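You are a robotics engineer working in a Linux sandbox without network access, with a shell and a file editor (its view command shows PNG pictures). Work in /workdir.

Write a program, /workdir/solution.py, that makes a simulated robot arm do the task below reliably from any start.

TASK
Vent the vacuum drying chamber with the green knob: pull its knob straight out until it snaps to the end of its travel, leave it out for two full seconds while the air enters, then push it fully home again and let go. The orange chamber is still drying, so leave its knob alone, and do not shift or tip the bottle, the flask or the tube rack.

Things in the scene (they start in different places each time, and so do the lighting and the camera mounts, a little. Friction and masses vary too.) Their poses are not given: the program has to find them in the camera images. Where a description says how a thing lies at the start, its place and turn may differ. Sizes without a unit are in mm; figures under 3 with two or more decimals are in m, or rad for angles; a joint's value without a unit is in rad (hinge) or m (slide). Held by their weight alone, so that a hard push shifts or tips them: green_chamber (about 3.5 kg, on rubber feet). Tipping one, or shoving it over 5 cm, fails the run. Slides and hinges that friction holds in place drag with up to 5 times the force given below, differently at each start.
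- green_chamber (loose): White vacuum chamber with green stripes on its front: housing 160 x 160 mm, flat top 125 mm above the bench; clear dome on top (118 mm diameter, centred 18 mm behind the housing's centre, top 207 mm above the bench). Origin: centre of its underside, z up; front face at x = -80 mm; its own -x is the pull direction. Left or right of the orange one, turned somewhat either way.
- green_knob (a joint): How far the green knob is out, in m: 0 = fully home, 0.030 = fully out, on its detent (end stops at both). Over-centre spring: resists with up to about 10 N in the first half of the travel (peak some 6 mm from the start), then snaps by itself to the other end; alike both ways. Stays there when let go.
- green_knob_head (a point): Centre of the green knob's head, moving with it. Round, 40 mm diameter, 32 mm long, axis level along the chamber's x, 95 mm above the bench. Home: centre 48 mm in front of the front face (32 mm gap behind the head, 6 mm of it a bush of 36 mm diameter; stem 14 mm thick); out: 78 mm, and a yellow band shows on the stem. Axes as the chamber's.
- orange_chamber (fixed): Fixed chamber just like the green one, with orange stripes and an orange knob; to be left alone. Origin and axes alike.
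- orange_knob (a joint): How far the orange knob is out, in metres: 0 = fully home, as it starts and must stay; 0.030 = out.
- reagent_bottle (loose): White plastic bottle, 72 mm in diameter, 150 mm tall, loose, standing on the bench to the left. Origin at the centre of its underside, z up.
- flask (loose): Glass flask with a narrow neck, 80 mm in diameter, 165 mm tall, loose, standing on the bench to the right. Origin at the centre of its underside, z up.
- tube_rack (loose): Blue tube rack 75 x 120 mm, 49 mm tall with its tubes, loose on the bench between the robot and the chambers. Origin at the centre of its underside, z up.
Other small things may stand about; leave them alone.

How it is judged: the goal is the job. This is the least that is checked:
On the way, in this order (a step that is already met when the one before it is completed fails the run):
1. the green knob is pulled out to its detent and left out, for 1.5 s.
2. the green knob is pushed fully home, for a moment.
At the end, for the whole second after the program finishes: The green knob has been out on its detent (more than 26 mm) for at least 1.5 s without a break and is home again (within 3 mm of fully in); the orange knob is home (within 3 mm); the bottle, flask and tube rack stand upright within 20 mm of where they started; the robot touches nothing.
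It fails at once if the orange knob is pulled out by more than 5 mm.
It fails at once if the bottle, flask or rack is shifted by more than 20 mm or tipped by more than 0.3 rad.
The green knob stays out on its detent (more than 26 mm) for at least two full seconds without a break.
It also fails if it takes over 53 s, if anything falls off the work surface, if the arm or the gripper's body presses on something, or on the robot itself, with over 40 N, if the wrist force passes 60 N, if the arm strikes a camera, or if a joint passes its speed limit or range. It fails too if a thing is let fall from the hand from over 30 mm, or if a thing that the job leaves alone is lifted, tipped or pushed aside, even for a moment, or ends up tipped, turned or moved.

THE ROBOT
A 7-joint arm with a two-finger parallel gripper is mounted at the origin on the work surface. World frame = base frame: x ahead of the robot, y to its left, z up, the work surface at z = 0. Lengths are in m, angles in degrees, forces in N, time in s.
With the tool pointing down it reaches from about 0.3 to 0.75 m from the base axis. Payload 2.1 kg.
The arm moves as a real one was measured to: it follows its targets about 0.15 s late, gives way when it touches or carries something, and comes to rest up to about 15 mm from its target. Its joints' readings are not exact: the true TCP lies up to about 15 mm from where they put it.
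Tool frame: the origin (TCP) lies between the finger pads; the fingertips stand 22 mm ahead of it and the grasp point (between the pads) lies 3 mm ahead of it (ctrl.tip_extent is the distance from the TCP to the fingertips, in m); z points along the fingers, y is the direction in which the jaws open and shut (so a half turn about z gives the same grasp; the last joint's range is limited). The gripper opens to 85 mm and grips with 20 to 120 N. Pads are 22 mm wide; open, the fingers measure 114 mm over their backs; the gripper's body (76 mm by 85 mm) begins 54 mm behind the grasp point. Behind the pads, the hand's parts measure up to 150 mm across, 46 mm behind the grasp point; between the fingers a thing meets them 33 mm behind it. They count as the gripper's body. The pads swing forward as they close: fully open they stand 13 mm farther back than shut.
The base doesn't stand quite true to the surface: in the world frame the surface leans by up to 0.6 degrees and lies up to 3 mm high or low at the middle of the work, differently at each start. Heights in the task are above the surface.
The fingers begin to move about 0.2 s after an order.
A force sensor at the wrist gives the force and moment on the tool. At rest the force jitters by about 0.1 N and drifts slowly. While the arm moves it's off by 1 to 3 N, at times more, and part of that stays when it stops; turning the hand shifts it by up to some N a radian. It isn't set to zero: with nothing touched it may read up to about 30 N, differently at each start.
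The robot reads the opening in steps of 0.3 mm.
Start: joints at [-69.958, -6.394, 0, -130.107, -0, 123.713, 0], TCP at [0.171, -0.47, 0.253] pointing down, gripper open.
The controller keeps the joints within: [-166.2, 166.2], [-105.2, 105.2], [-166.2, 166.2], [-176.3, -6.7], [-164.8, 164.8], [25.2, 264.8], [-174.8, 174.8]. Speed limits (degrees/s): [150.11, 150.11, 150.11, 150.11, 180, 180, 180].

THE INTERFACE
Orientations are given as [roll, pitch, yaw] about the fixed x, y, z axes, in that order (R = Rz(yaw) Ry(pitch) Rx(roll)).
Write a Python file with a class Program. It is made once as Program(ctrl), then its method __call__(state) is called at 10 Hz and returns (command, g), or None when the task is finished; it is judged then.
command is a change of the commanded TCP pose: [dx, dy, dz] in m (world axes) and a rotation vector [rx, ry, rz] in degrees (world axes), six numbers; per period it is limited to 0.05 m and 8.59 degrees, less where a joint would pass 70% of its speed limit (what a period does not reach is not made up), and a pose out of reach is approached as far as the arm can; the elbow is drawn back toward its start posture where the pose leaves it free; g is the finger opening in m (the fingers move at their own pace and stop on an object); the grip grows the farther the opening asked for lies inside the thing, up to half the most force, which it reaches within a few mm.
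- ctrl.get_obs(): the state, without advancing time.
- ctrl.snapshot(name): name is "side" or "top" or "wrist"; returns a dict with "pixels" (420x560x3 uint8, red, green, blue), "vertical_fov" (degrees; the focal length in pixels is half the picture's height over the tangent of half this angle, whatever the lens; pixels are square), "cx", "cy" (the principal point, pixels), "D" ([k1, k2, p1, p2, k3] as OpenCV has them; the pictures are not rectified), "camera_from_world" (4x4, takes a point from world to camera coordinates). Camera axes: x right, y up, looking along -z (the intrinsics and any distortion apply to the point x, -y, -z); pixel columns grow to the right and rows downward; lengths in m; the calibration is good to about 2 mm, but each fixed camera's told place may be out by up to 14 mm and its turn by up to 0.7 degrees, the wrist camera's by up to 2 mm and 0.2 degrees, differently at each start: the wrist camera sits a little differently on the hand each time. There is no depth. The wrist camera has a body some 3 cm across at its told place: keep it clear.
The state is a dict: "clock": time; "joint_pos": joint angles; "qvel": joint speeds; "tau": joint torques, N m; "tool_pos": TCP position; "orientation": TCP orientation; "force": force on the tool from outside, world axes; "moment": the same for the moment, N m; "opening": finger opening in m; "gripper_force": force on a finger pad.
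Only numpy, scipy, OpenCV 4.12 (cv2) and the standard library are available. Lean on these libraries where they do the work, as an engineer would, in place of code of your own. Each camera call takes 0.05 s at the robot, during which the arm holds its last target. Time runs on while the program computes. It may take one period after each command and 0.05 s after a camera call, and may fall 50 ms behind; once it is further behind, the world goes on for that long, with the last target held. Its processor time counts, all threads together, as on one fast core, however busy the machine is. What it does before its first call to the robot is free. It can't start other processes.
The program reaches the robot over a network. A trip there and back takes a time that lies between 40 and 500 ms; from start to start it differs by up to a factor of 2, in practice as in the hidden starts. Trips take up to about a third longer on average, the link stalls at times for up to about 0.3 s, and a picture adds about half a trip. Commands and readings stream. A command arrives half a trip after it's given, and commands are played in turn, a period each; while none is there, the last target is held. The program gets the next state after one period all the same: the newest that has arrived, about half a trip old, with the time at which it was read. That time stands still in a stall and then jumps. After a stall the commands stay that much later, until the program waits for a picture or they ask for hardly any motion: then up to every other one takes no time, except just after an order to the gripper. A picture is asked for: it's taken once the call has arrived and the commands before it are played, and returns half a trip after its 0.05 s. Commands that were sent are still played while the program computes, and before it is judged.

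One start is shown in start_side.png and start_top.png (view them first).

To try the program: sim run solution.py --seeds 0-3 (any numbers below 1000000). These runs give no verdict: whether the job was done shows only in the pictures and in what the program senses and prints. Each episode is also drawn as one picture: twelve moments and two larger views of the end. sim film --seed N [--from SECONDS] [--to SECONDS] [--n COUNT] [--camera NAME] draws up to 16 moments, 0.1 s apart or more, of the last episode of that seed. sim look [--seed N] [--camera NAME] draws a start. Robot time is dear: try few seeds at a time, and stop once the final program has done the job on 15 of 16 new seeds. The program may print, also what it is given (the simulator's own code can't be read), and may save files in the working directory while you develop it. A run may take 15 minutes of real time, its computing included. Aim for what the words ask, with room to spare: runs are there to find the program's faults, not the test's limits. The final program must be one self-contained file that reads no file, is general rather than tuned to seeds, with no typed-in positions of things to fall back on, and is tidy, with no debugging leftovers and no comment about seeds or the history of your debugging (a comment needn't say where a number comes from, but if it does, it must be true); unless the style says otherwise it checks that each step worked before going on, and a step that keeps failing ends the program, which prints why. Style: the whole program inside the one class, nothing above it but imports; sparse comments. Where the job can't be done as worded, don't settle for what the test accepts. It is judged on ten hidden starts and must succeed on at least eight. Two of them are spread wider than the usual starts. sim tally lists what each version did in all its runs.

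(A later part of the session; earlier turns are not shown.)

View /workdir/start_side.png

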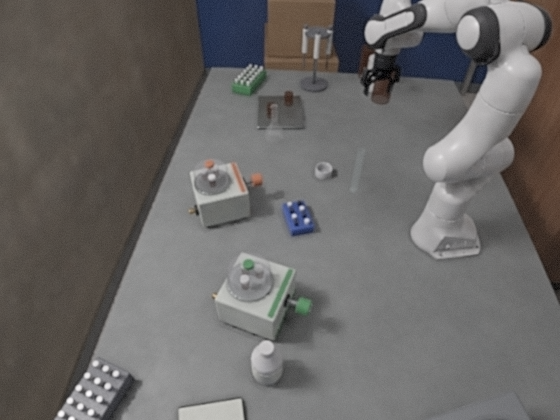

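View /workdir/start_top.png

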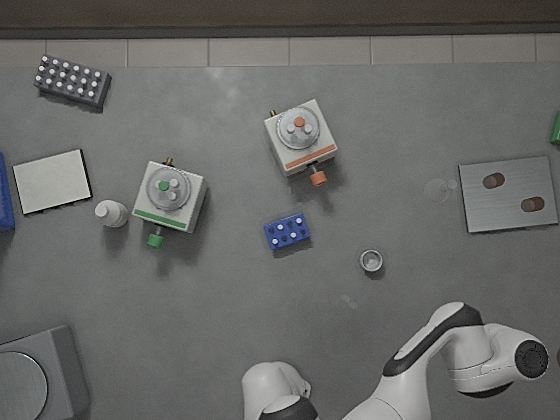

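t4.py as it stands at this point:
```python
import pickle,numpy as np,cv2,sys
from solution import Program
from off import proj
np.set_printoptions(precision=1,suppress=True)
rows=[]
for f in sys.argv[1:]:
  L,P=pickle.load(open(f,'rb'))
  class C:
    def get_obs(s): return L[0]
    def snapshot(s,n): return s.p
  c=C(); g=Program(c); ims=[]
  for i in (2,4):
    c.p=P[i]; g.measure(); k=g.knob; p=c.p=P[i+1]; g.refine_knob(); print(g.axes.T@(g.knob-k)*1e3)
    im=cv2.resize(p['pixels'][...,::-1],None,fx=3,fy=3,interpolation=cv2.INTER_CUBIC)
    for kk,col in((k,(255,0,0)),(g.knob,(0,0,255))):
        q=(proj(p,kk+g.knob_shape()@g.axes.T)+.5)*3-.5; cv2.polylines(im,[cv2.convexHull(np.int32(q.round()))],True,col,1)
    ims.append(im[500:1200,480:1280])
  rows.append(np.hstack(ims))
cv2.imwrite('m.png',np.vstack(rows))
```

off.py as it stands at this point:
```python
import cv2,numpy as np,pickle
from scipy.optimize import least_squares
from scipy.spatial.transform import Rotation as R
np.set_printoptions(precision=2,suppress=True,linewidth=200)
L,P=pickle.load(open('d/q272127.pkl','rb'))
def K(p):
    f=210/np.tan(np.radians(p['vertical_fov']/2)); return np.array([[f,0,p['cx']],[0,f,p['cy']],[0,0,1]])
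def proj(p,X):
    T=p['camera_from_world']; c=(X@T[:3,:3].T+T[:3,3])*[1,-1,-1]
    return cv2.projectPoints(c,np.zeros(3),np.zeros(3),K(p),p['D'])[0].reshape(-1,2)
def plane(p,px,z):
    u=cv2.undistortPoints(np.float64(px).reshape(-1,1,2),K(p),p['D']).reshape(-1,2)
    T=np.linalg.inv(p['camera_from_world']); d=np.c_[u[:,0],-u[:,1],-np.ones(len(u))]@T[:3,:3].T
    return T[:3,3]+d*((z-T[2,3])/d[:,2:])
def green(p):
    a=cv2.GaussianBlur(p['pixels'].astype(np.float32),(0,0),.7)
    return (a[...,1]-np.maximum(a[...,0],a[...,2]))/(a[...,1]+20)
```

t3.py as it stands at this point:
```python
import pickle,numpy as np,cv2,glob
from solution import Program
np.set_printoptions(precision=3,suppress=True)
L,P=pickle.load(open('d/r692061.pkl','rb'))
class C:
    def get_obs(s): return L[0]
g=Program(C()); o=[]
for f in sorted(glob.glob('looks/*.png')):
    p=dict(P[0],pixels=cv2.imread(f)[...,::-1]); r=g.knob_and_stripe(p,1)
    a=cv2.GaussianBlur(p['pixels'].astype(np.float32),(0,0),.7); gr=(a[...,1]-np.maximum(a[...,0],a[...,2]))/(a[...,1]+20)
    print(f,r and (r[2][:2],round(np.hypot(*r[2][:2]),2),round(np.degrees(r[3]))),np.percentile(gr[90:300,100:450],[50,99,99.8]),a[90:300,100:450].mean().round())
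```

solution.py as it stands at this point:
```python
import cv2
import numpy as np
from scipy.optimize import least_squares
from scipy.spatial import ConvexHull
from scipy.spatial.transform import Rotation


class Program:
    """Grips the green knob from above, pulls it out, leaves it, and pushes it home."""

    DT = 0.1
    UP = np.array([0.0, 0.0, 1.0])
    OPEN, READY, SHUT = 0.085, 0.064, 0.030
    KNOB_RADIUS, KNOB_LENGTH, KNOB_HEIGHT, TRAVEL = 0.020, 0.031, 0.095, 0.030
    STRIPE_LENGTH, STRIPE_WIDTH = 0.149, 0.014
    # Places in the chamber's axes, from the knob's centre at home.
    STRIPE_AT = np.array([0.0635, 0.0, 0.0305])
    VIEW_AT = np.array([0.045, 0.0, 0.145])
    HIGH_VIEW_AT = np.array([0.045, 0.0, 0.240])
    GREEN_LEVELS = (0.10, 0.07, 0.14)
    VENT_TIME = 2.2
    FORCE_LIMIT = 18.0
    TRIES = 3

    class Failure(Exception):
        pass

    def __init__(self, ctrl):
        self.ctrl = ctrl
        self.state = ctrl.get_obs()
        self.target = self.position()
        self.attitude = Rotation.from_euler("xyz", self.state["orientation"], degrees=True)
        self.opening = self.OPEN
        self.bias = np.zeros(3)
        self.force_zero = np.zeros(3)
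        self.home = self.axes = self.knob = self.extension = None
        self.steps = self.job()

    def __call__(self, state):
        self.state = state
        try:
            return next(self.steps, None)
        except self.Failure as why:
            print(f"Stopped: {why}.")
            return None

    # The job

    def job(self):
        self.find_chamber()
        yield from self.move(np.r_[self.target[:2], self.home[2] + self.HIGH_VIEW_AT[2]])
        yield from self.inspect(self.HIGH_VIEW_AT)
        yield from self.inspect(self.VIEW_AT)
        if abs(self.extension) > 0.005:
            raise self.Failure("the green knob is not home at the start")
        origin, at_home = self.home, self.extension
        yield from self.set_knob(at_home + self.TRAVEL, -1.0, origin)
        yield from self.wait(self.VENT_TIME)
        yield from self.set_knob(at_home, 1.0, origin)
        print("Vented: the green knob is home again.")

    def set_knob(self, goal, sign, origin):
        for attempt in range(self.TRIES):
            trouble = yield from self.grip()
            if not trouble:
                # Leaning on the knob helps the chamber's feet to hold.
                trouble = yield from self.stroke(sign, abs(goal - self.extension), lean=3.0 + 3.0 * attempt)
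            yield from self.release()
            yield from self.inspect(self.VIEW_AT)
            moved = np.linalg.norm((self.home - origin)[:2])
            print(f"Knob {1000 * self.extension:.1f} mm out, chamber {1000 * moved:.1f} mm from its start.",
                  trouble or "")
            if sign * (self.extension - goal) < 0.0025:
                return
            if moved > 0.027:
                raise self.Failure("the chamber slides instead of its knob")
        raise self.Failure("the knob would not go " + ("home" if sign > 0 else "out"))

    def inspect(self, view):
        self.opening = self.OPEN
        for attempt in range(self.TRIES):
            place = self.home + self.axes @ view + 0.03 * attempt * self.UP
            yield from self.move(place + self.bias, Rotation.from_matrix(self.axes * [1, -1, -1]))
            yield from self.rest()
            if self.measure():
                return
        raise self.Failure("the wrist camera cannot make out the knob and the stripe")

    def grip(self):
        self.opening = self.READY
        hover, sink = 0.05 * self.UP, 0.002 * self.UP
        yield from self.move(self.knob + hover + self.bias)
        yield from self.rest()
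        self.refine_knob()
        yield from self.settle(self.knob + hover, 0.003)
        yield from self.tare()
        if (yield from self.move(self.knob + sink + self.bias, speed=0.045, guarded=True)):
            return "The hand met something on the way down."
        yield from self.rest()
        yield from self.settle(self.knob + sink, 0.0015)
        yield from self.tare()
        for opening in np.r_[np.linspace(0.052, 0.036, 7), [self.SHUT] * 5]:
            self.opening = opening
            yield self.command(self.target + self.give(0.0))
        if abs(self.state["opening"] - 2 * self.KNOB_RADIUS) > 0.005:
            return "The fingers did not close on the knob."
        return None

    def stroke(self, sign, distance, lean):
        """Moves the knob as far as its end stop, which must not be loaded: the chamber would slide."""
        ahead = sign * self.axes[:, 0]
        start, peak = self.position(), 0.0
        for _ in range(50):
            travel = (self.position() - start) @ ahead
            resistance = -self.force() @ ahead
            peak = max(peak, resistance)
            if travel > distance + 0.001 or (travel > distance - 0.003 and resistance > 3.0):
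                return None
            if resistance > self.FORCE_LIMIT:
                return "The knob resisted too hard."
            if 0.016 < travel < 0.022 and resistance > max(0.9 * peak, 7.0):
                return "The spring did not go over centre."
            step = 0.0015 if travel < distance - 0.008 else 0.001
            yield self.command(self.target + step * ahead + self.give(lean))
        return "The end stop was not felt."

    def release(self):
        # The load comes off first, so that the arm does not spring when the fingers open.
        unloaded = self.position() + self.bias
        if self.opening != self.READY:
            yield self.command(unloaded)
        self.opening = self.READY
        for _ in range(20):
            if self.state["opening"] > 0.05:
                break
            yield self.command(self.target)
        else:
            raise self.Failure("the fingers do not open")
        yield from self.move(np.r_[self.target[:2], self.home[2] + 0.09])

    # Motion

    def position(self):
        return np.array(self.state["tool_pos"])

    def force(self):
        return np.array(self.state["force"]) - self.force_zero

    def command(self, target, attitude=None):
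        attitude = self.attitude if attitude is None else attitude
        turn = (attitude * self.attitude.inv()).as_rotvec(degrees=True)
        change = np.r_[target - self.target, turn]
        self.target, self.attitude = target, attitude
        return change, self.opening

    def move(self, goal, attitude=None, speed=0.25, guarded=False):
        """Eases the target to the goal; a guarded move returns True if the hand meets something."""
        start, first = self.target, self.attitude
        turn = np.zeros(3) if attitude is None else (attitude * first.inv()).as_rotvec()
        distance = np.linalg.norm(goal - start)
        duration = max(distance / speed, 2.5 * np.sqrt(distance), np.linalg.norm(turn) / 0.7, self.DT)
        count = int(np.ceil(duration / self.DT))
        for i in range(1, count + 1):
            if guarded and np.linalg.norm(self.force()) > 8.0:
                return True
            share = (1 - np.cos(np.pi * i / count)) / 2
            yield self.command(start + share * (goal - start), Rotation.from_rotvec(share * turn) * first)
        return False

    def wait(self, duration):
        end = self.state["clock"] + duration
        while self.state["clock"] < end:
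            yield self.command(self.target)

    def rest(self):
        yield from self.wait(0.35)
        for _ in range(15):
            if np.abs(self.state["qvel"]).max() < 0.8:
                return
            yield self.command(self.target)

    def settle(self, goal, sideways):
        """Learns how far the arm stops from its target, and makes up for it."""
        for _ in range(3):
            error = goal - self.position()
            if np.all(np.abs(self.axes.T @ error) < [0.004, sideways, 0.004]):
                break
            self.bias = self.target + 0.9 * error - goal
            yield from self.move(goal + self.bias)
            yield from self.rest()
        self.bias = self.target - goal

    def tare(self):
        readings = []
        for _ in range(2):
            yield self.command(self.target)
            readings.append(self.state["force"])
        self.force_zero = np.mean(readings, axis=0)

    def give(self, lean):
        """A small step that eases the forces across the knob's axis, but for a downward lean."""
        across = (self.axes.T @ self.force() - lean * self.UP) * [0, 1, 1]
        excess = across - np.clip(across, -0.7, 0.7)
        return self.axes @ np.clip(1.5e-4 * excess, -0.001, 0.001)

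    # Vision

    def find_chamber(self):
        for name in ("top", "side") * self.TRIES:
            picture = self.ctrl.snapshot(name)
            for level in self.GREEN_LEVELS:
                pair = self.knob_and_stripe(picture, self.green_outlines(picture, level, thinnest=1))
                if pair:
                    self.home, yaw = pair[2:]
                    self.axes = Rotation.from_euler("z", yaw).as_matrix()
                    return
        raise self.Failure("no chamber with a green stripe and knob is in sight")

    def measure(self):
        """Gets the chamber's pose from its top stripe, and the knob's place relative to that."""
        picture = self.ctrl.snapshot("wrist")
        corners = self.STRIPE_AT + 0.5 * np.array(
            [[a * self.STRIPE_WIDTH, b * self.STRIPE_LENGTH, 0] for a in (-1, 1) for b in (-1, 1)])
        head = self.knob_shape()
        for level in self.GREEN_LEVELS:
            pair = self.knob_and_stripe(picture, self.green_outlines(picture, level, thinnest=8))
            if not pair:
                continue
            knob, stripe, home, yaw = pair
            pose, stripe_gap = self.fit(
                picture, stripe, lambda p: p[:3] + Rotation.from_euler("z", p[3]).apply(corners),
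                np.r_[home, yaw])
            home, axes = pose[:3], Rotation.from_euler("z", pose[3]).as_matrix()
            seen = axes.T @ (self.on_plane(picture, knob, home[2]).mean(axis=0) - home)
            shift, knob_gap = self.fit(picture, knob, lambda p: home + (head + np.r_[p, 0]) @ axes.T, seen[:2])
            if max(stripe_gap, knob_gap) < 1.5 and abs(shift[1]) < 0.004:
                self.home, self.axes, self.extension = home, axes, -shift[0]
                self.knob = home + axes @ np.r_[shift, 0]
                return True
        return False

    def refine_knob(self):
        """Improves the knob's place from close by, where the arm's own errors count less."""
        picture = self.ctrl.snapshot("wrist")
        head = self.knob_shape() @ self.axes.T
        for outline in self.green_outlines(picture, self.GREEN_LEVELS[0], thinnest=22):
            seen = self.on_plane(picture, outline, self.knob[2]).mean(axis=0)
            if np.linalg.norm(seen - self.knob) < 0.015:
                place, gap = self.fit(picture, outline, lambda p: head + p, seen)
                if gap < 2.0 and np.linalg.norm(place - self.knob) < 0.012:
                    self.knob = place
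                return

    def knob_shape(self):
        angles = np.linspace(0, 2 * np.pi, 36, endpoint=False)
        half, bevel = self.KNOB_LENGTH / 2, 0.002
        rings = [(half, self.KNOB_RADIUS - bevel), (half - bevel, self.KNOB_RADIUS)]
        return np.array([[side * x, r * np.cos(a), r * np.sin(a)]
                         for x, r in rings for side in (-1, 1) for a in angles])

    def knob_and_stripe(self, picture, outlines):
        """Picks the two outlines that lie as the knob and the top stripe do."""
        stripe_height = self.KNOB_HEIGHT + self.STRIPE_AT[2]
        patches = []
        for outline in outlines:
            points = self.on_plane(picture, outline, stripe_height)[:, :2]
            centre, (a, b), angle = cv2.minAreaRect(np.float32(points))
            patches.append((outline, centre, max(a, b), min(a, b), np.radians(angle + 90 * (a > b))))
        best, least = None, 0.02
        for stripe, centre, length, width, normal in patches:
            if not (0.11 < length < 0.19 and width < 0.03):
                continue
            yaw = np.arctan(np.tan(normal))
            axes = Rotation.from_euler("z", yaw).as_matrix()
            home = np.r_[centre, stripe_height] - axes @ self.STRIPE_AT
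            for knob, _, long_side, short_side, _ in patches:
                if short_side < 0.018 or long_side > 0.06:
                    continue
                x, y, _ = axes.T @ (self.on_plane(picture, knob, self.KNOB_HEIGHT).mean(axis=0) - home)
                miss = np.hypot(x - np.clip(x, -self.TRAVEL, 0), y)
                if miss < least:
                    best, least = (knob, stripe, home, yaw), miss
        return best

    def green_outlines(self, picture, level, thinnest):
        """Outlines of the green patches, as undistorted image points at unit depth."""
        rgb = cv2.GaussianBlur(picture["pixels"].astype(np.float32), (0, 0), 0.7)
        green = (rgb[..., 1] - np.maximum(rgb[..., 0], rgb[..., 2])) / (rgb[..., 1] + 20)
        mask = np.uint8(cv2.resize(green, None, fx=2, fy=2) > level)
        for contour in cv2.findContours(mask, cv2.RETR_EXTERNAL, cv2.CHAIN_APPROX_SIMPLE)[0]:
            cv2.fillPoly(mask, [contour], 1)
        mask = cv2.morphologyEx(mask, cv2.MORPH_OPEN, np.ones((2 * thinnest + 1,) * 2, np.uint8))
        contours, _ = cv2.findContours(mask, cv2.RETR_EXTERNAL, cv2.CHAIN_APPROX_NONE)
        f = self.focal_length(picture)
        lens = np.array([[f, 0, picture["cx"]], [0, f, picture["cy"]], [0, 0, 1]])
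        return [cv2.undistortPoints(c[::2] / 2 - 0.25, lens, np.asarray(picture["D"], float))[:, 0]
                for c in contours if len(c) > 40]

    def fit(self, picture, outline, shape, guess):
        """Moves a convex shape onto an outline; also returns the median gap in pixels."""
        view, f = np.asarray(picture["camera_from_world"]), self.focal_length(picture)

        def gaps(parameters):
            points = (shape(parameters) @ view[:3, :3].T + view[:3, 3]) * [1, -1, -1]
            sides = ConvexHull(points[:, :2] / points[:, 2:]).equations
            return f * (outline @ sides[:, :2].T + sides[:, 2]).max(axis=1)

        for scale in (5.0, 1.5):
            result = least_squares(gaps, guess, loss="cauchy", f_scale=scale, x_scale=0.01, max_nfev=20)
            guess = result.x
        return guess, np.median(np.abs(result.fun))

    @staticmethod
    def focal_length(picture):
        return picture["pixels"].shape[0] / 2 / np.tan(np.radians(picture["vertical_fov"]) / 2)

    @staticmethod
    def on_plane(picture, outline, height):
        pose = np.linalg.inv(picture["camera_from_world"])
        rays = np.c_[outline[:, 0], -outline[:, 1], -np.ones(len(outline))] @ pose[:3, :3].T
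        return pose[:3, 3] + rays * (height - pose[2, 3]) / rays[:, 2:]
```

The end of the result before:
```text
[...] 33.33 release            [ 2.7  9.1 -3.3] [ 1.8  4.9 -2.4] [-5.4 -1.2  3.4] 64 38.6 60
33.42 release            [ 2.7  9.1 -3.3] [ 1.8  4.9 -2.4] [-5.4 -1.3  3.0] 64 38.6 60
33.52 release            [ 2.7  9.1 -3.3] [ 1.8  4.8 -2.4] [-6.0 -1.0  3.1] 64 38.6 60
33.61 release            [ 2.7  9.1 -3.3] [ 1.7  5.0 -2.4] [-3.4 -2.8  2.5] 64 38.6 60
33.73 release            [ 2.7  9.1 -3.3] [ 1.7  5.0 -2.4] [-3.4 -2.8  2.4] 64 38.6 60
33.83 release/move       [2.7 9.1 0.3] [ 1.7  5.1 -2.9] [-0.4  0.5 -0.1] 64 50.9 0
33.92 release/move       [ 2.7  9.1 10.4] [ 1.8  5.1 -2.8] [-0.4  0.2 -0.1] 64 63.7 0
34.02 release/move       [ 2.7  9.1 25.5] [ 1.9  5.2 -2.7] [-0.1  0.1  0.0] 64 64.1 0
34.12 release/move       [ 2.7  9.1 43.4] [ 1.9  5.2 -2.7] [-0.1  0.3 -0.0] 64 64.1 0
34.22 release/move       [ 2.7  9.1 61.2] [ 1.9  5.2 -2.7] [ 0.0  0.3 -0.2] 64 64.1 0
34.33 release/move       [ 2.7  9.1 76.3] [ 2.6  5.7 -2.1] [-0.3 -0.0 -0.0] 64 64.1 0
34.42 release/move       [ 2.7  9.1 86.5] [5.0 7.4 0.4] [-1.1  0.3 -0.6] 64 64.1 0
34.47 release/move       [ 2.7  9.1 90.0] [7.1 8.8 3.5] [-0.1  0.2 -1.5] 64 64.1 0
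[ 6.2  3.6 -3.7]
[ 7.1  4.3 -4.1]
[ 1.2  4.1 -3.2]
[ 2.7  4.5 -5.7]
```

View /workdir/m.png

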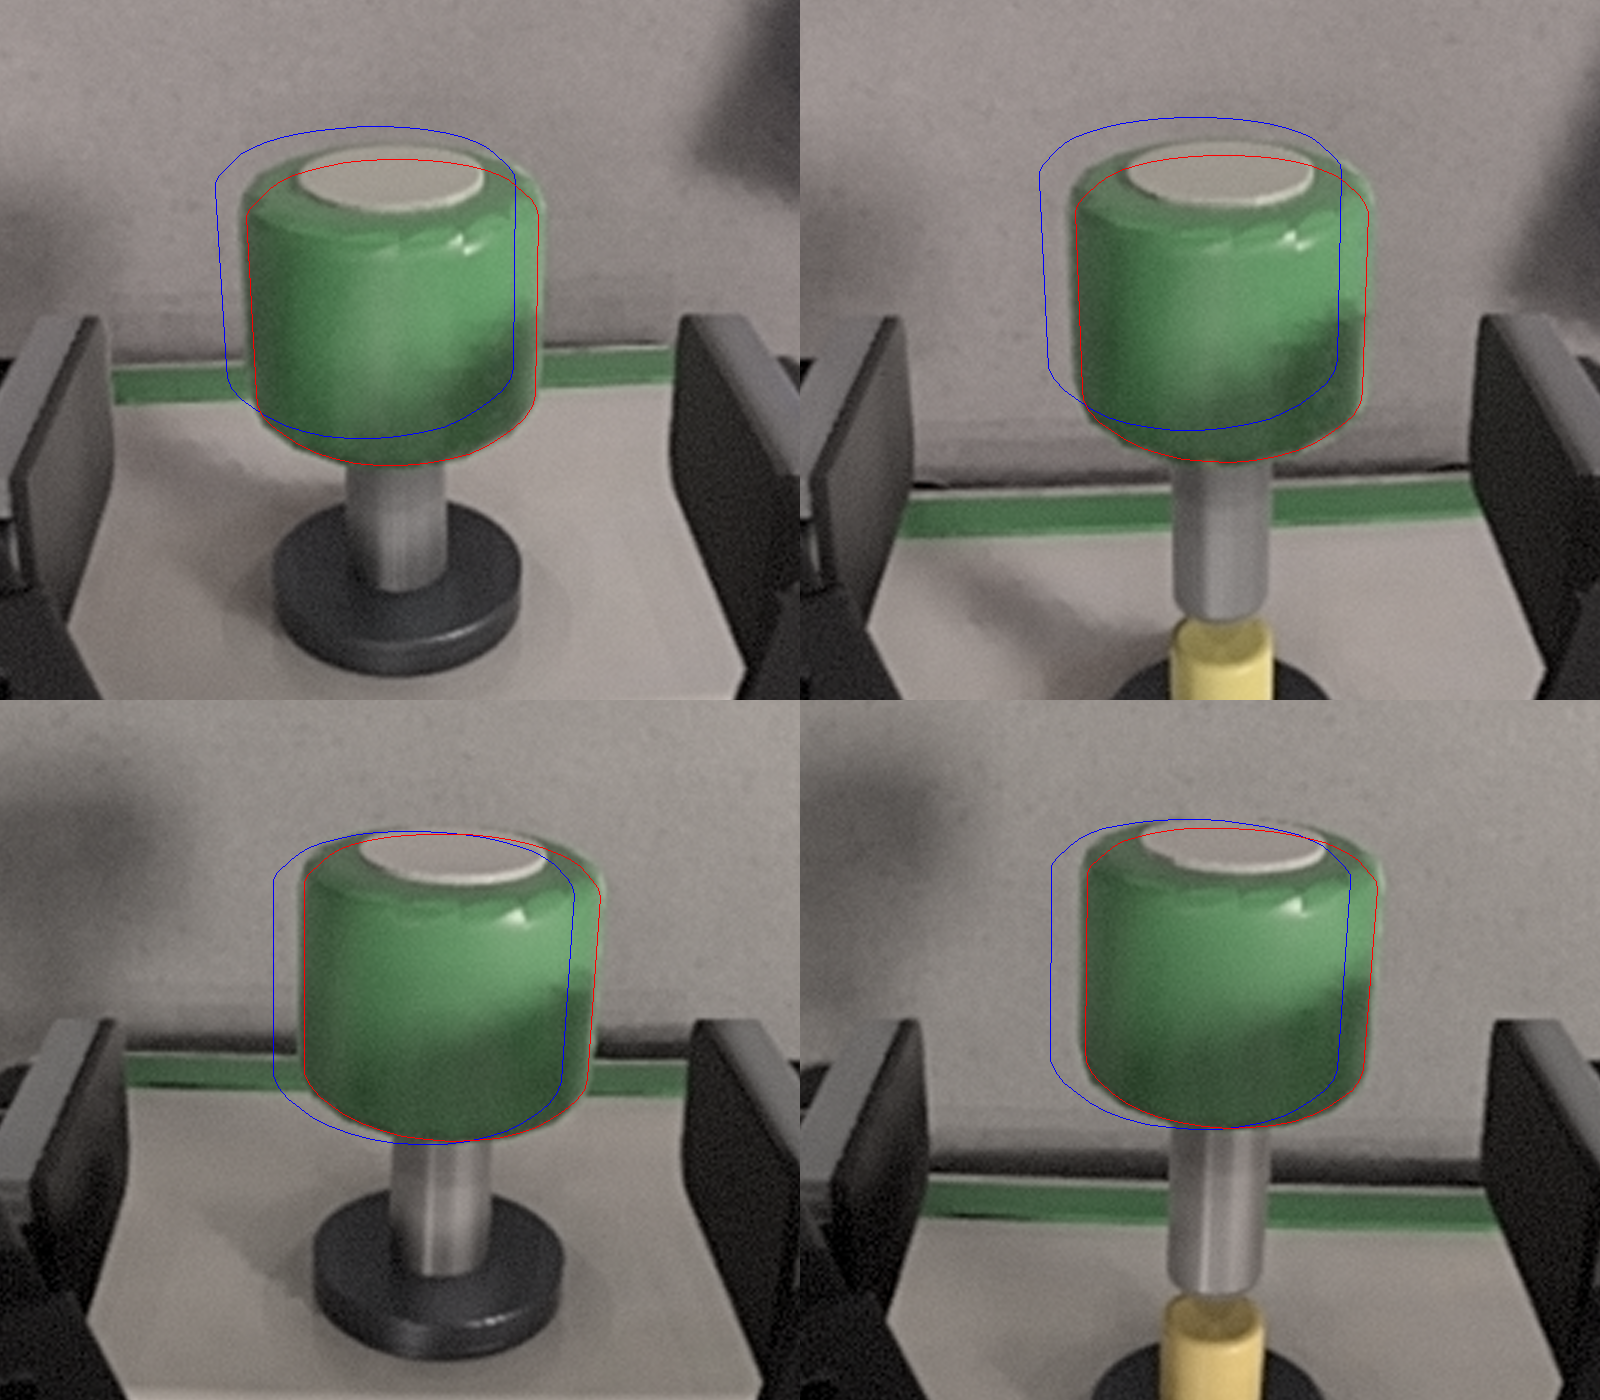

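```bash
cd /workdir; python3 - <<'E'
s=open('solution.py').read()
s=s.replace('''                place, gap = self.fit(picture, outline, lambda p: head + p, seen)
                if gap < 2.0 and np.linalg.norm(place - self.knob) < 0.012:
                    self.knob = place
                return
''','''                place, gap = self.fit(picture, outline, lambda p: head + np.r_[p, seen[2]], seen[:2])
                if gap < 3.0:
                    self.knob = np.r_[place, seen[2]]
                return
''')
s=s.replace('''        for _ in range(15):
            if np.abs(self.state["qvel"]).max() < 0.8:
                return
            yield self.command(self.target)
''','''        for _ in range(10):
            then, before = self.state["clock"], self.position()
            yield self.command(self.target)
            if np.linalg.norm(self.position() - before) < 0.006 * (self.state["clock"] - then):
                return
''').replace("self.wait(0.35)","self.wait(0.25)").replace("self.knob + sink, 0.0015","self.knob + sink, 0.002")
open('solution.py','w').write(s)
E
python3 t4.py d/r692061.pkl d/r192994.pkl; cat solution.py wrap.txt > dev.py; for s in 145 115 122 144; do sim run dev.py --seeds $s; done
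```

```text
[ 4.   3.5 -0. ]
[4.7 4.2 0. ]
[-0.6  3.9 -0. ]
[-0.5  4.2  0. ]
seed 145: ran (33.36 s)
  peaks (forces smoothed over 0.04 s; joint_speed as a share of its limit): {'wrist_N': 10.01, 'joint_speed': 0.3}
  printed:
    5.3 True [555.5 295.2  91.5] -24.2 [1.1 0.1 0. ] [0.13, 0.31]
    6.9 True [551.8 298.2  94.4] -23.9 [0.9 0.1 0. ] [0.3, 0.45]
       refine [-1.5  3.4  0. ] [0.67]
    18.8 True [551.6 298.2  95.1] -23.8 [-29.7   0.2   0. ] [0.37, 0.69]
    Knob 29.7 mm out, chamber 0.1 mm from its start. 
       refine [-1.   4.1 -0. ] [0.84]
    31.8 True [551.6 298.2  95. ] -23.8 [-0.4  0.2  0. ] [0.36, 0.4]
    Knob 0.4 mm out, chamber 0.2 mm from its start. 
    Vented: the green knob is home again.
    d/r296479.pkl
seed 145 drawn, picture: /workdir/pics/film_7_145.png
1 run
seed 115: ran (30.82 s)
  peaks (forces smoothed over 0.04 s; joint_speed as a share of its limit): {'wrist_N': 9.86, 'joint_speed': 0.18}
  printed:
    3.8 True [ 495.1 -359.5   89.8] 15.9 [0.3 0.2 0. ] [0.23, 0.83]
    5.2 True [ 496.6 -356.2   91.6] 16.5 [0.8 0.7 0. ] [0.39, 0.57]
       refine [4.4 3.6 0. ] [1.13]
    16.4 True [ 496.8 -356.3   92. ] 16.5 [-30.3   1.1   0. ] [0.38, 0.77]
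    Knob 30.3 mm out, chamber 0.2 mm from its start. 
       refine [5.4 4.3 0. ] [0.68]
    29.2 True [ 496.8 -356.2   91.9] 16.5 [-0.1  0.7  0. ] [0.32, 0.59]
    Knob 0.1 mm out, chamber 0.2 mm from its start. 
    Vented: the green knob is home again.
    d/r909171.pkl
seed 115 drawn, picture: /workdir/pics/film_8_115.png
1 run
seed 122: ran (34.35 s)
  peaks (forces smoothed over 0.04 s; joint_speed as a share of its limit): {'wrist_N': 15.22, 'joint_speed': 0.25}
  printed:
    4.6 True [596.4 139.5  87.7] -20.4 [1.5 1.2 0. ] [0.37, 0.88, 0.31, 0.43]
    6.2 True [591.8 145.9  98.8] -20.0 [ 2.8 -1.3  0. ] [0.47, 0.48, 0.33, 0.62]
       refine [0. 0. 0.] [4.42]
    17.3 True [595.4 139.   85. ] -19.9 [-33.6   4.    0. ] [0.34, 0.62, 0.92, 1.05]
    Knob 33.6 mm out, chamber 7.8 mm from its start. 
       refine [ 5.4  4.6 -0. ] [1.14]
    32.8 True [598.  143.5  94.1] -20.4 [1.6 0.3 0. ] [0.36, 0.47]
    Knob -1.6 mm out, chamber 6.6 mm from its start. 
    Vented: the green knob is home again.
    d/r706643.pkl
seed 122 drawn, picture: /workdir/pics/film_9_122.png
1 run
seed 144: ran (30.51 s)
  peaks (forces smoothed over 0.04 s; joint_speed as a share of its limit): {'wrist_N': 8.34, 'joint_speed': 0.22}
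  printed:
    3.2 True [ 498.5 -210.3   83.3] -42.6 [-0.2  0.1  0. ] [0.68, 0.68]
    4.7 True [ 497.5 -205.6   91.2] -42.2 [-0.2  0.2  0. ] [0.39, 0.62]
       refine [ 1.8  4.2 -0. ] [0.76]
    15.8 True [ 497.6 -206.2   91.3] -42.1 [-31.2   0.2   0. ] [0.44, 0.68]
    Knob 31.2 mm out, chamber 0.5 mm from its start. 
       refine [2.2 4.9 0. ] [0.99]
    28.9 True [ 497.4 -206.8   91.2] -41.9 [0.1 0.1 0. ] [0.42, 0.91]
    Knob -0.1 mm out, chamber 1.1 mm from its start. 
    Vented: the green knob is home again.
    d/r3643586.pkl
seed 144 drawn, picture: /workdir/pics/film_10_144.png
1 run
```

```bash
cd /workdir; python3 -c "
import cv2,numpy as np,pickle
from off import green
L,P=pickle.load(open('d/r706643.pkl','rb'))
im=[np.hstack([p['pixels'][...,::-1],cv2.cvtColor(np.uint8(np.clip(green(p)*800,0,255)),8),cv2.cvtColor(np.uint8(np.clip((lambda a:a[...,1]-(a[...,0]+a[...,2])/2)(cv2.GaussianBlur(p['pixels'].astype('f'),(0,0),.7))*5,0,255)),8)]) for p in P[1:5]]
cv2.imwrite('m.png',np.vstack(im))"
```

View /workdir/m.png

View /workdir/pics/film_7_145.png

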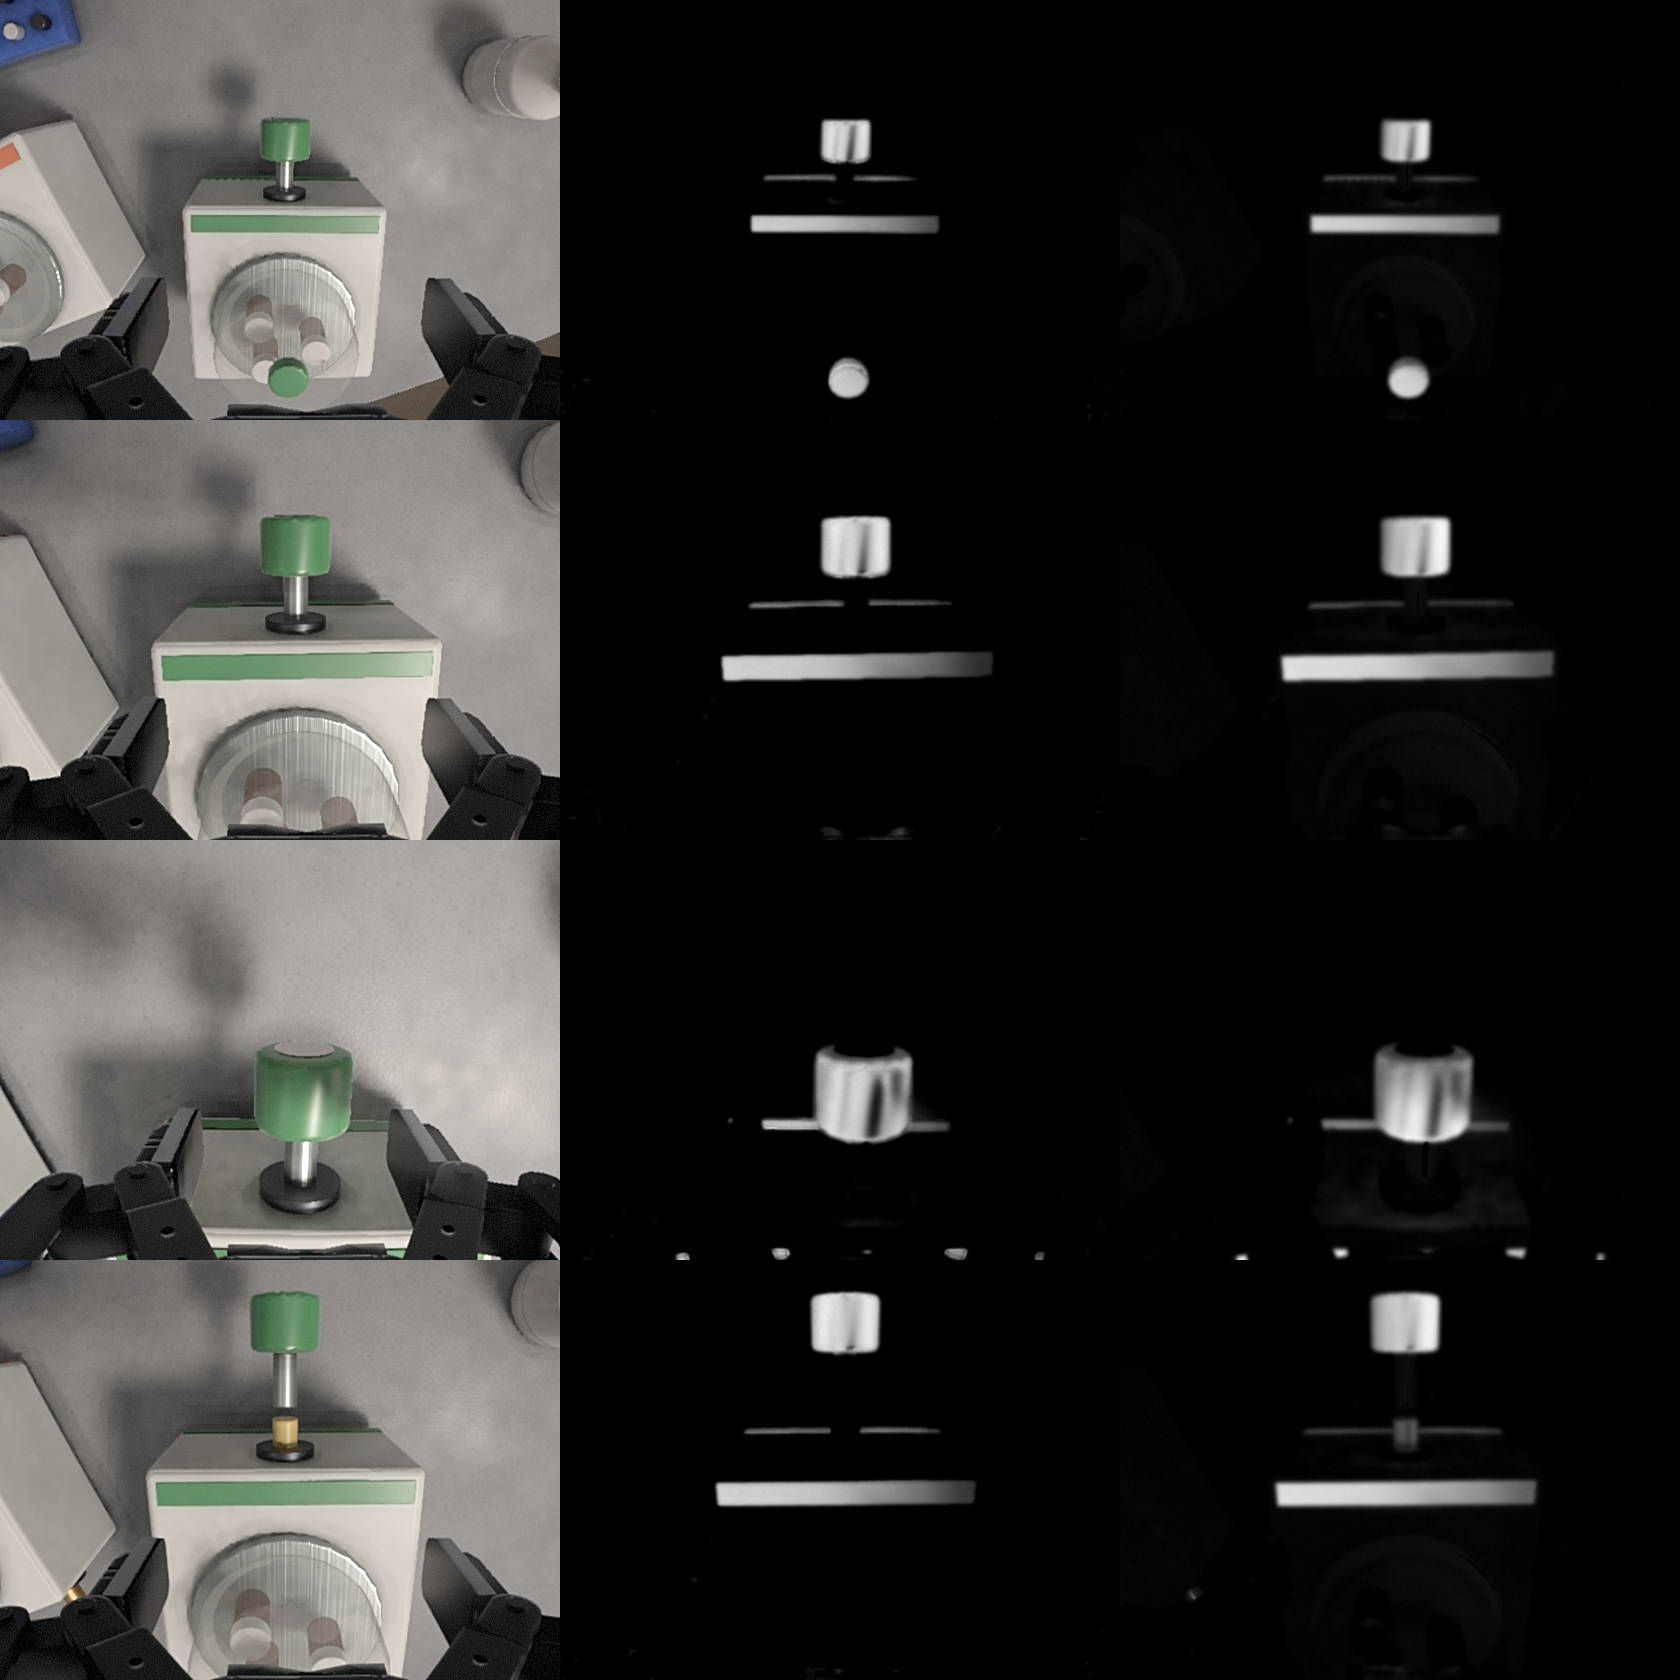

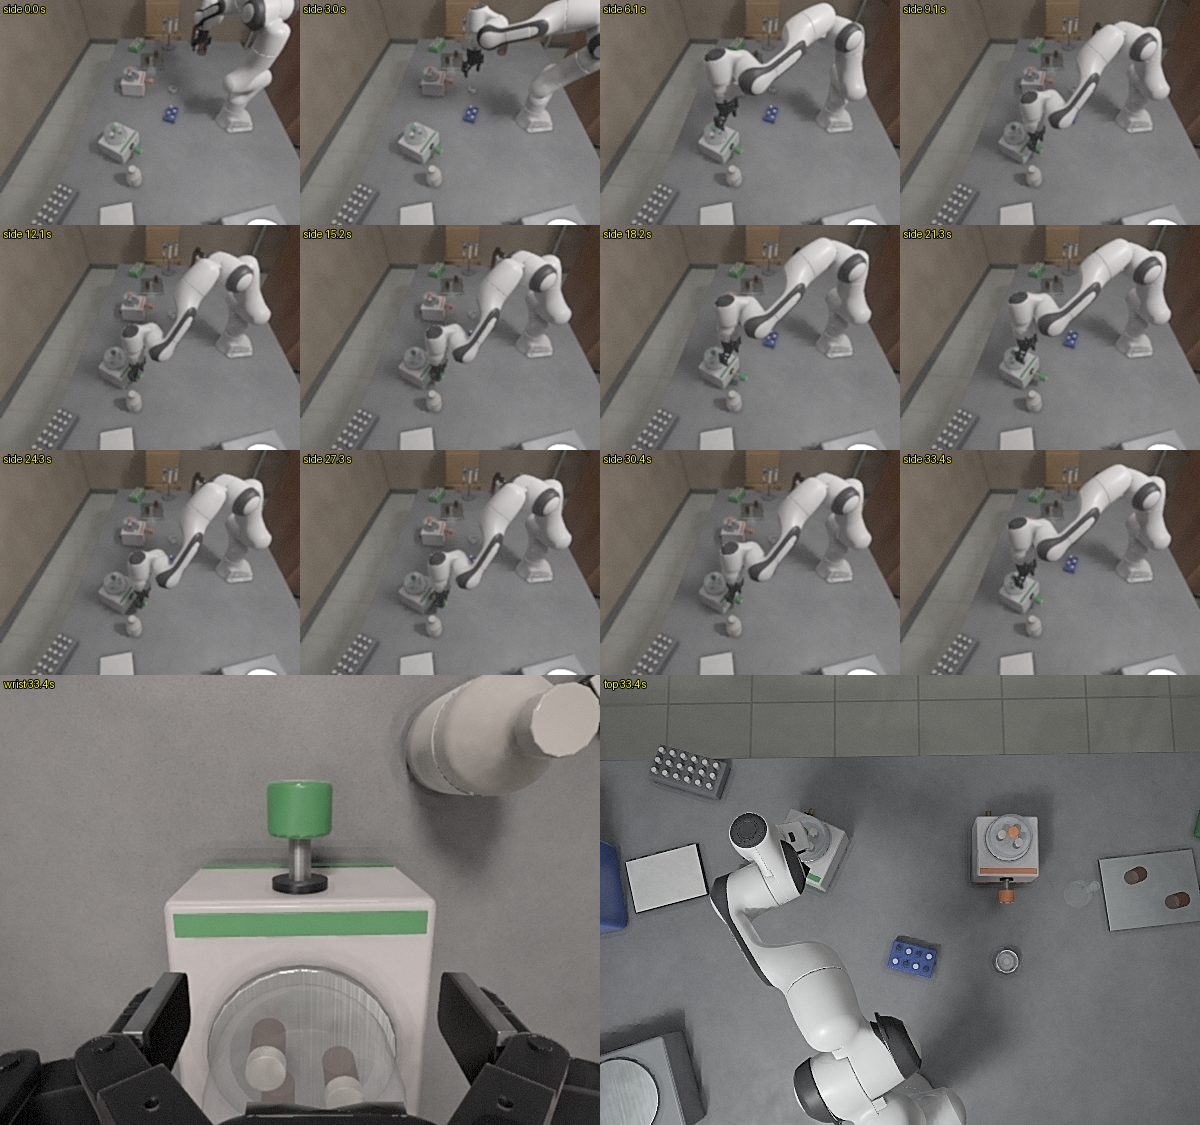

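```bash
cd /workdir; python3 - <<'E'
s=open('solution.py').read()
a=s.index('        rgb = cv2.GaussianBlur'); b=s.index('        contours, _ = cv2.findContours(mask')
s=s[:a]+'''        rgb = cv2.GaussianBlur(picture["pixels"].astype(np.float32), (0, 0), 0.8)
        sample = rgb[::8, ::8].reshape(-1, 3) + 1
        rgb *= np.median(sample[:, 1:2] / sample, axis=0)
        green = cv2.resize(rgb[..., 1] - np.maximum(rgb[..., 0], rgb[..., 2]), None, fx=2, fy=2)
        # Edges are taken at half the strength nearby, as glare pales the colour in places.
        nearby = cv2.dilate(green, np.ones((11, 11), np.uint8))
        mask = np.uint8((green > 0.45 * nearby) & (nearby > level))
        kernel = np.ones((2 * thinnest + 1,) * 2, np.uint8)
        mask = cv2.morphologyEx(mask, cv2.MORPH_CLOSE, kernel[:1])
        mask = cv2.morphologyEx(mask, cv2.MORPH_OPEN, kernel)
'''+s[b:]
s=s.replace("GREEN_LEVELS = (0.10, 0.07, 0.14)","GREEN_LEVELS = (12, 8, 18)")
open('solution.py','w').write(s)
E
cat > t5.py <<'E'
import pickle,numpy as np,cv2,glob,time
from solution import Program
np.set_printoptions(precision=1,suppress=True,linewidth=200)
class G(Program):
    def fit(s,*a):
        r=super().fit(*a); s.gaps.append(round(float(r[1]),2)); return r
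for f in sorted(glob.glob('d/r*.pkl')):
  L,P=pickle.load(open(f,'rb'))
  class C:
    def get_obs(s): return L[0]
    def snapshot(s,n): return s.p
  c=C(); g=G(c); print(f)
  for p in P[1:]:
    c.p=p; g.gaps=[]; t=time.process_time()
    if p['st']['opening']>.075: r=g.measure(); print(' ',r,g.home*1e3,g.axes.T@(g.knob-g.home)*1e3,g.gaps,'%.2f'%(time.process_time()-t))
    else: k=g.knob; g.refine_knob(); print('      refine',g.axes.T@(g.knob-k)*1e3,g.gaps)
bad=0
for lv in g.GREEN_LEVELS:
  n=0
  for f in sorted(glob.glob('looks/*.png')):
    p=dict(P[0],pixels=cv2.imread(f)[...,::-1]); n+=g.knob_and_stripe(p,g.green_outlines(p,lv,1)) is not None
  print(lv,n)
E
python3 t5.py
```

```text
d/r192994.pkl
  True [567.3 163.7  96.5] [1.3 0.3 0. ] [0.63, 0.17] 0.03
  False [567.3 163.7  96.5] [1.3 0.3 0. ] [0.15, 3.07, 0.15, 3.07, 0.15, 3.03] 0.10
      refine [-4.1  5.9 -0. ] [0.66]
  True [565.1 167.1  98. ] [-28.8   0.3   0. ] [0.89, 0.46] 0.03
      refine [-1.9  4.1  0. ] [0.83]
  True [565.1 167.1  97.9] [1.5 0.2 0. ] [0.87, 0.5] 0.03
d/r296479.pkl
  True [554.  296.   96.1] [1.9 0.1 0. ] [0.69, 0.53] 0.03
  False [554.  296.   96.1] [1.9 0.1 0. ] [0.15, 1.94, 0.15, 1.94, 0.15, 1.94] 0.14
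      refine [-6.4  4.3 -0. ] [0.57]
  True [550.7 298.5  97.5] [-28.8   0.4   0. ] [0.88, 0.69] 0.03
      refine [-2.6  3.9 -0. ] [0.87]
  True [550.6 298.5  97.7] [0.2 0.2 0. ] [0.91, 0.43] 0.04
d/r3643586.pkl
  True [ 495.6 -207.7   94.7] [1.7 0.1 0. ] [0.55, 0.4] 0.04
  True [ 496.2 -204.4   95.9] [1.1 0.1 0. ] [0.8, 0.43] 0.03
      refine [-0.1  4.2 -0. ] [0.58]
  True [ 496.1 -204.8   96.5] [-29.    0.2   0. ] [0.82, 0.58] 0.03
      refine [-0.6  4.7  0. ] [0.54]
  True [ 495.8 -205.3   96.7] [1.5 0.1 0. ] [0.81, 0.34] 0.03
d/r692061.pkl
  True [ 457.4 -153.3   98.6] [1.1 0.3 0. ] [0.82, 0.44] 0.03
  False [ 457.4 -153.3   98.6] [1.1 0.3 0. ] [0.15, 2.28, 0.15, 2.28, 0.15, 2.21] 0.10
      refine [ 3.1  6.6 -0. ] [0.78]
  False [ 457.4 -153.3   98.6] [ 4.2  6.9 -0. ] [0.14, 1.63, 0.14, 1.63, 0.14, 1.6] 0.10
      refine [0. 0. 0.] []
  False [ 457.4 -153.3   98.6] [ 4.2  6.9 -0. ] [0.15, 2.42, 0.15, 2.42, 0.15, 2.56] 0.11
d/r706643.pkl
  True [593.8 141.1  96.1] [2.7 0.1 0. ] [0.81, 0.89] 0.03
  False [593.8 141.1  96.1] [2.7 0.1 0. ] [0.2, 3.48, 0.2, 3.48, 0.23, 3.41] 0.11
      refine [-5.   5.7 -0. ] [0.99]
  False [593.8 141.1  96.1] [-2.3  5.9 -0. ] [0.14, 2.84, 0.14, 2.84, 0.16, 2.68] 0.11
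      refine [0. 0. 0.] []
  False [593.8 141.1  96.1] [-2.3  5.9 -0. ] [0.14, 2.14, 0.14, 2.14, 0.16, 2.16] 0.09
d/r909171.pkl
  True [ 493.9 -359.5   95.2] [ 1.1 -0.   0. ] [0.8, 0.47] 0.03
  False [ 493.9 -359.5   95.2] [ 1.1 -0.   0. ] [0.15, 1.76, 0.15, 1.76, 0.15, 1.76] 0.10
      refine [5.5 6.4 0. ] [0.57]
  False [ 493.9 -359.5   95.2] [6.6 6.4 0. ] [0.15, 1.36, 0.15, 1.36, 0.15, 1.36] 0.10
      refine [0. 0. 0.] []
  False [ 493.9 -359.5   95.2] [6.6 6.4 0. ] [0.15, 1.83, 0.15, 1.83, 0.15, 1.83] 0.10
12 60
8 59
18 58
```

```bash
cd /workdir; python3 - <<'E'
s=open('solution.py').read()
a=s.index('        corners = self.STRIPE_AT + 0.5'); b=s.index('        head = self.knob_shape()\n')
s=s[:a]+s[b:]
a=s.index('            pose, stripe_gap = self.fit('); b=s.index('            home, axes = pose[:3]')
s=s[:a]+'''            pose, stripe_gap = self.fit(picture, stripe, self.stripe_shape, np.r_[home, yaw, self.STRIPE_WIDTH])
'''+s[b:]
s=s.replace('''    def knob_shape(self):''','''    def stripe_shape(self, pose):
        """The stripe's corners. Its width is left free, so that the depth rests on its length."""
        *home, yaw, width = pose
        corners = [[a * width / 2, b * self.STRIPE_LENGTH / 2, 0] for a in (-1, 1) for b in (-1, 1)]
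        return home + Rotation.from_euler("z", yaw).apply(self.STRIPE_AT + corners)

    def knob_shape(self):''').replace("0.45 * nearby","0.5 * nearby")
open('solution.py','w').write(s)
E
sed -i 's/s.gaps.append(round(float(r\[1\]),2))/s.gaps.append(round(float(r[1]),2)); len(r[0])==5 and s.gaps.append("w%.1f"%(r[0][4]*1e3))/' t5.py; python3 t5.py
```

```text
d/r192994.pkl
  True [568.1 163.2  92.6] [0.6 0.4 0. ] [0.18, 'w14.7', 0.27] 0.03
  True [566.1 166.6  94.7] [0.5 0.1 0. ] [0.15, 'w14.7', 0.28] 0.03
      refine [-0.4  3.9  0. ] [0.69]
  True [566.2 166.9  95. ] [-30.    0.2   0. ] [0.13, 'w14.8', 0.48] 0.03
      refine [-0.3  4.2  0. ] [0.38]
  True [566.2 166.7  95.1] [0.7 0.3 0. ] [0.14, 'w14.8', 0.47] 0.03
d/r296479.pkl
  True [555.1 295.4  92.5] [1.2 0.2 0. ] [0.12, 'w14.7', 0.69] 0.03
  True [551.8 298.2  94.2] [0.6 0.1 0. ] [0.12, 'w14.8', 0.49] 0.03
      refine [-1.4  3.3 -0. ] [0.54]
  True [551.7 298.2  94.9] [-29.8   0.2   0. ] [0.13, 'w14.8', 0.68] 0.03
      refine [-1.2  4.   0. ] [0.58]
  True [551.6 298.1  94.9] [-0.6  0.2  0. ] [0.13, 'w14.8', 0.45] 0.03
d/r3643586.pkl
  True [ 496.8 -208.6   90.5] [0.8 0.  0. ] [0.12, 'w14.7', 0.45] 0.03
  True [ 496.9 -205.1   93.3] [0.3 0.1 0. ] [0.11, 'w14.7', 0.41] 0.02
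      refine [1.  4.2 0. ] [0.61]
  True [ 496.8 -205.5   93.9] [-30.1   0.2   0. ] [0.14, 'w14.7', 0.58] 0.02
      refine [0.7 4.8 0. ] [0.46]
  True [ 496.6 -206.1   93.9] [0.7 0.1 0. ] [0.14, 'w14.7', 0.34] 0.03
d/r692061.pkl
  True [ 458.9 -153.3   93.8] [0.2 0.3 0. ] [0.13, 'w14.8', 0.36] 0.02
  True [ 458.6 -149.4   93.7] [0.1 0.4 0. ] [0.14, 'w14.9', 0.32] 0.03
      refine [ 4.1  3.8 -0. ] [0.59]
  True [ 459.  -149.4   93.8] [-30.8   0.7   0. ] [0.13, 'w14.9', 0.41] 0.03
      refine [4.4 4.4 0. ] [0.49]
  True [ 459.1 -149.8   93.9] [0.2 0.4 0. ] [0.13, 'w15.0', 0.31] 0.02
d/r706643.pkl
  True [595.7 140.5  90.6] [1.7 0.2 0. ] [0.21, 'w15.0', 0.84] 0.03
  True [593.4 143.6  93.2] [1.  0.3 0. ] [0.18, 'w15.0', 0.33] 0.03
      refine [-0.6  3.5  0. ] [0.93]
  True [593.5 143.1  93.5] [-29.8   0.6   0. ] [0.15, 'w15.0', 0.68] 0.03
      refine [-0.5  4.5  0. ] [0.64]
  True [598.2 143.4  93.8] [1.1 0.2 0. ] [0.09, 'w15.0', 0.54] 0.03
d/r909171.pkl
  True [ 495.1 -359.4   90.3] [0.2 0.  0. ] [0.15, 'w15.0', 0.32] 0.03
  True [ 496.9 -356.    91.5] [0.3 0.5 0. ] [0.14, 'w15.0', 0.28] 0.03
      refine [ 4.6  3.5 -0. ] [0.84]
  True [ 497.  -356.    91.9] [-30.6   0.8   0. ] [0.15, 'w14.9', 0.51] 0.03
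      refine [4.9 4.2 0. ] [0.59]
  True [ 496.9 -356.1   92.1] [-0.5  0.6  0. ] [0.15, 'w14.9', 0.26] 0.03
12 60
8 60
18 58
```

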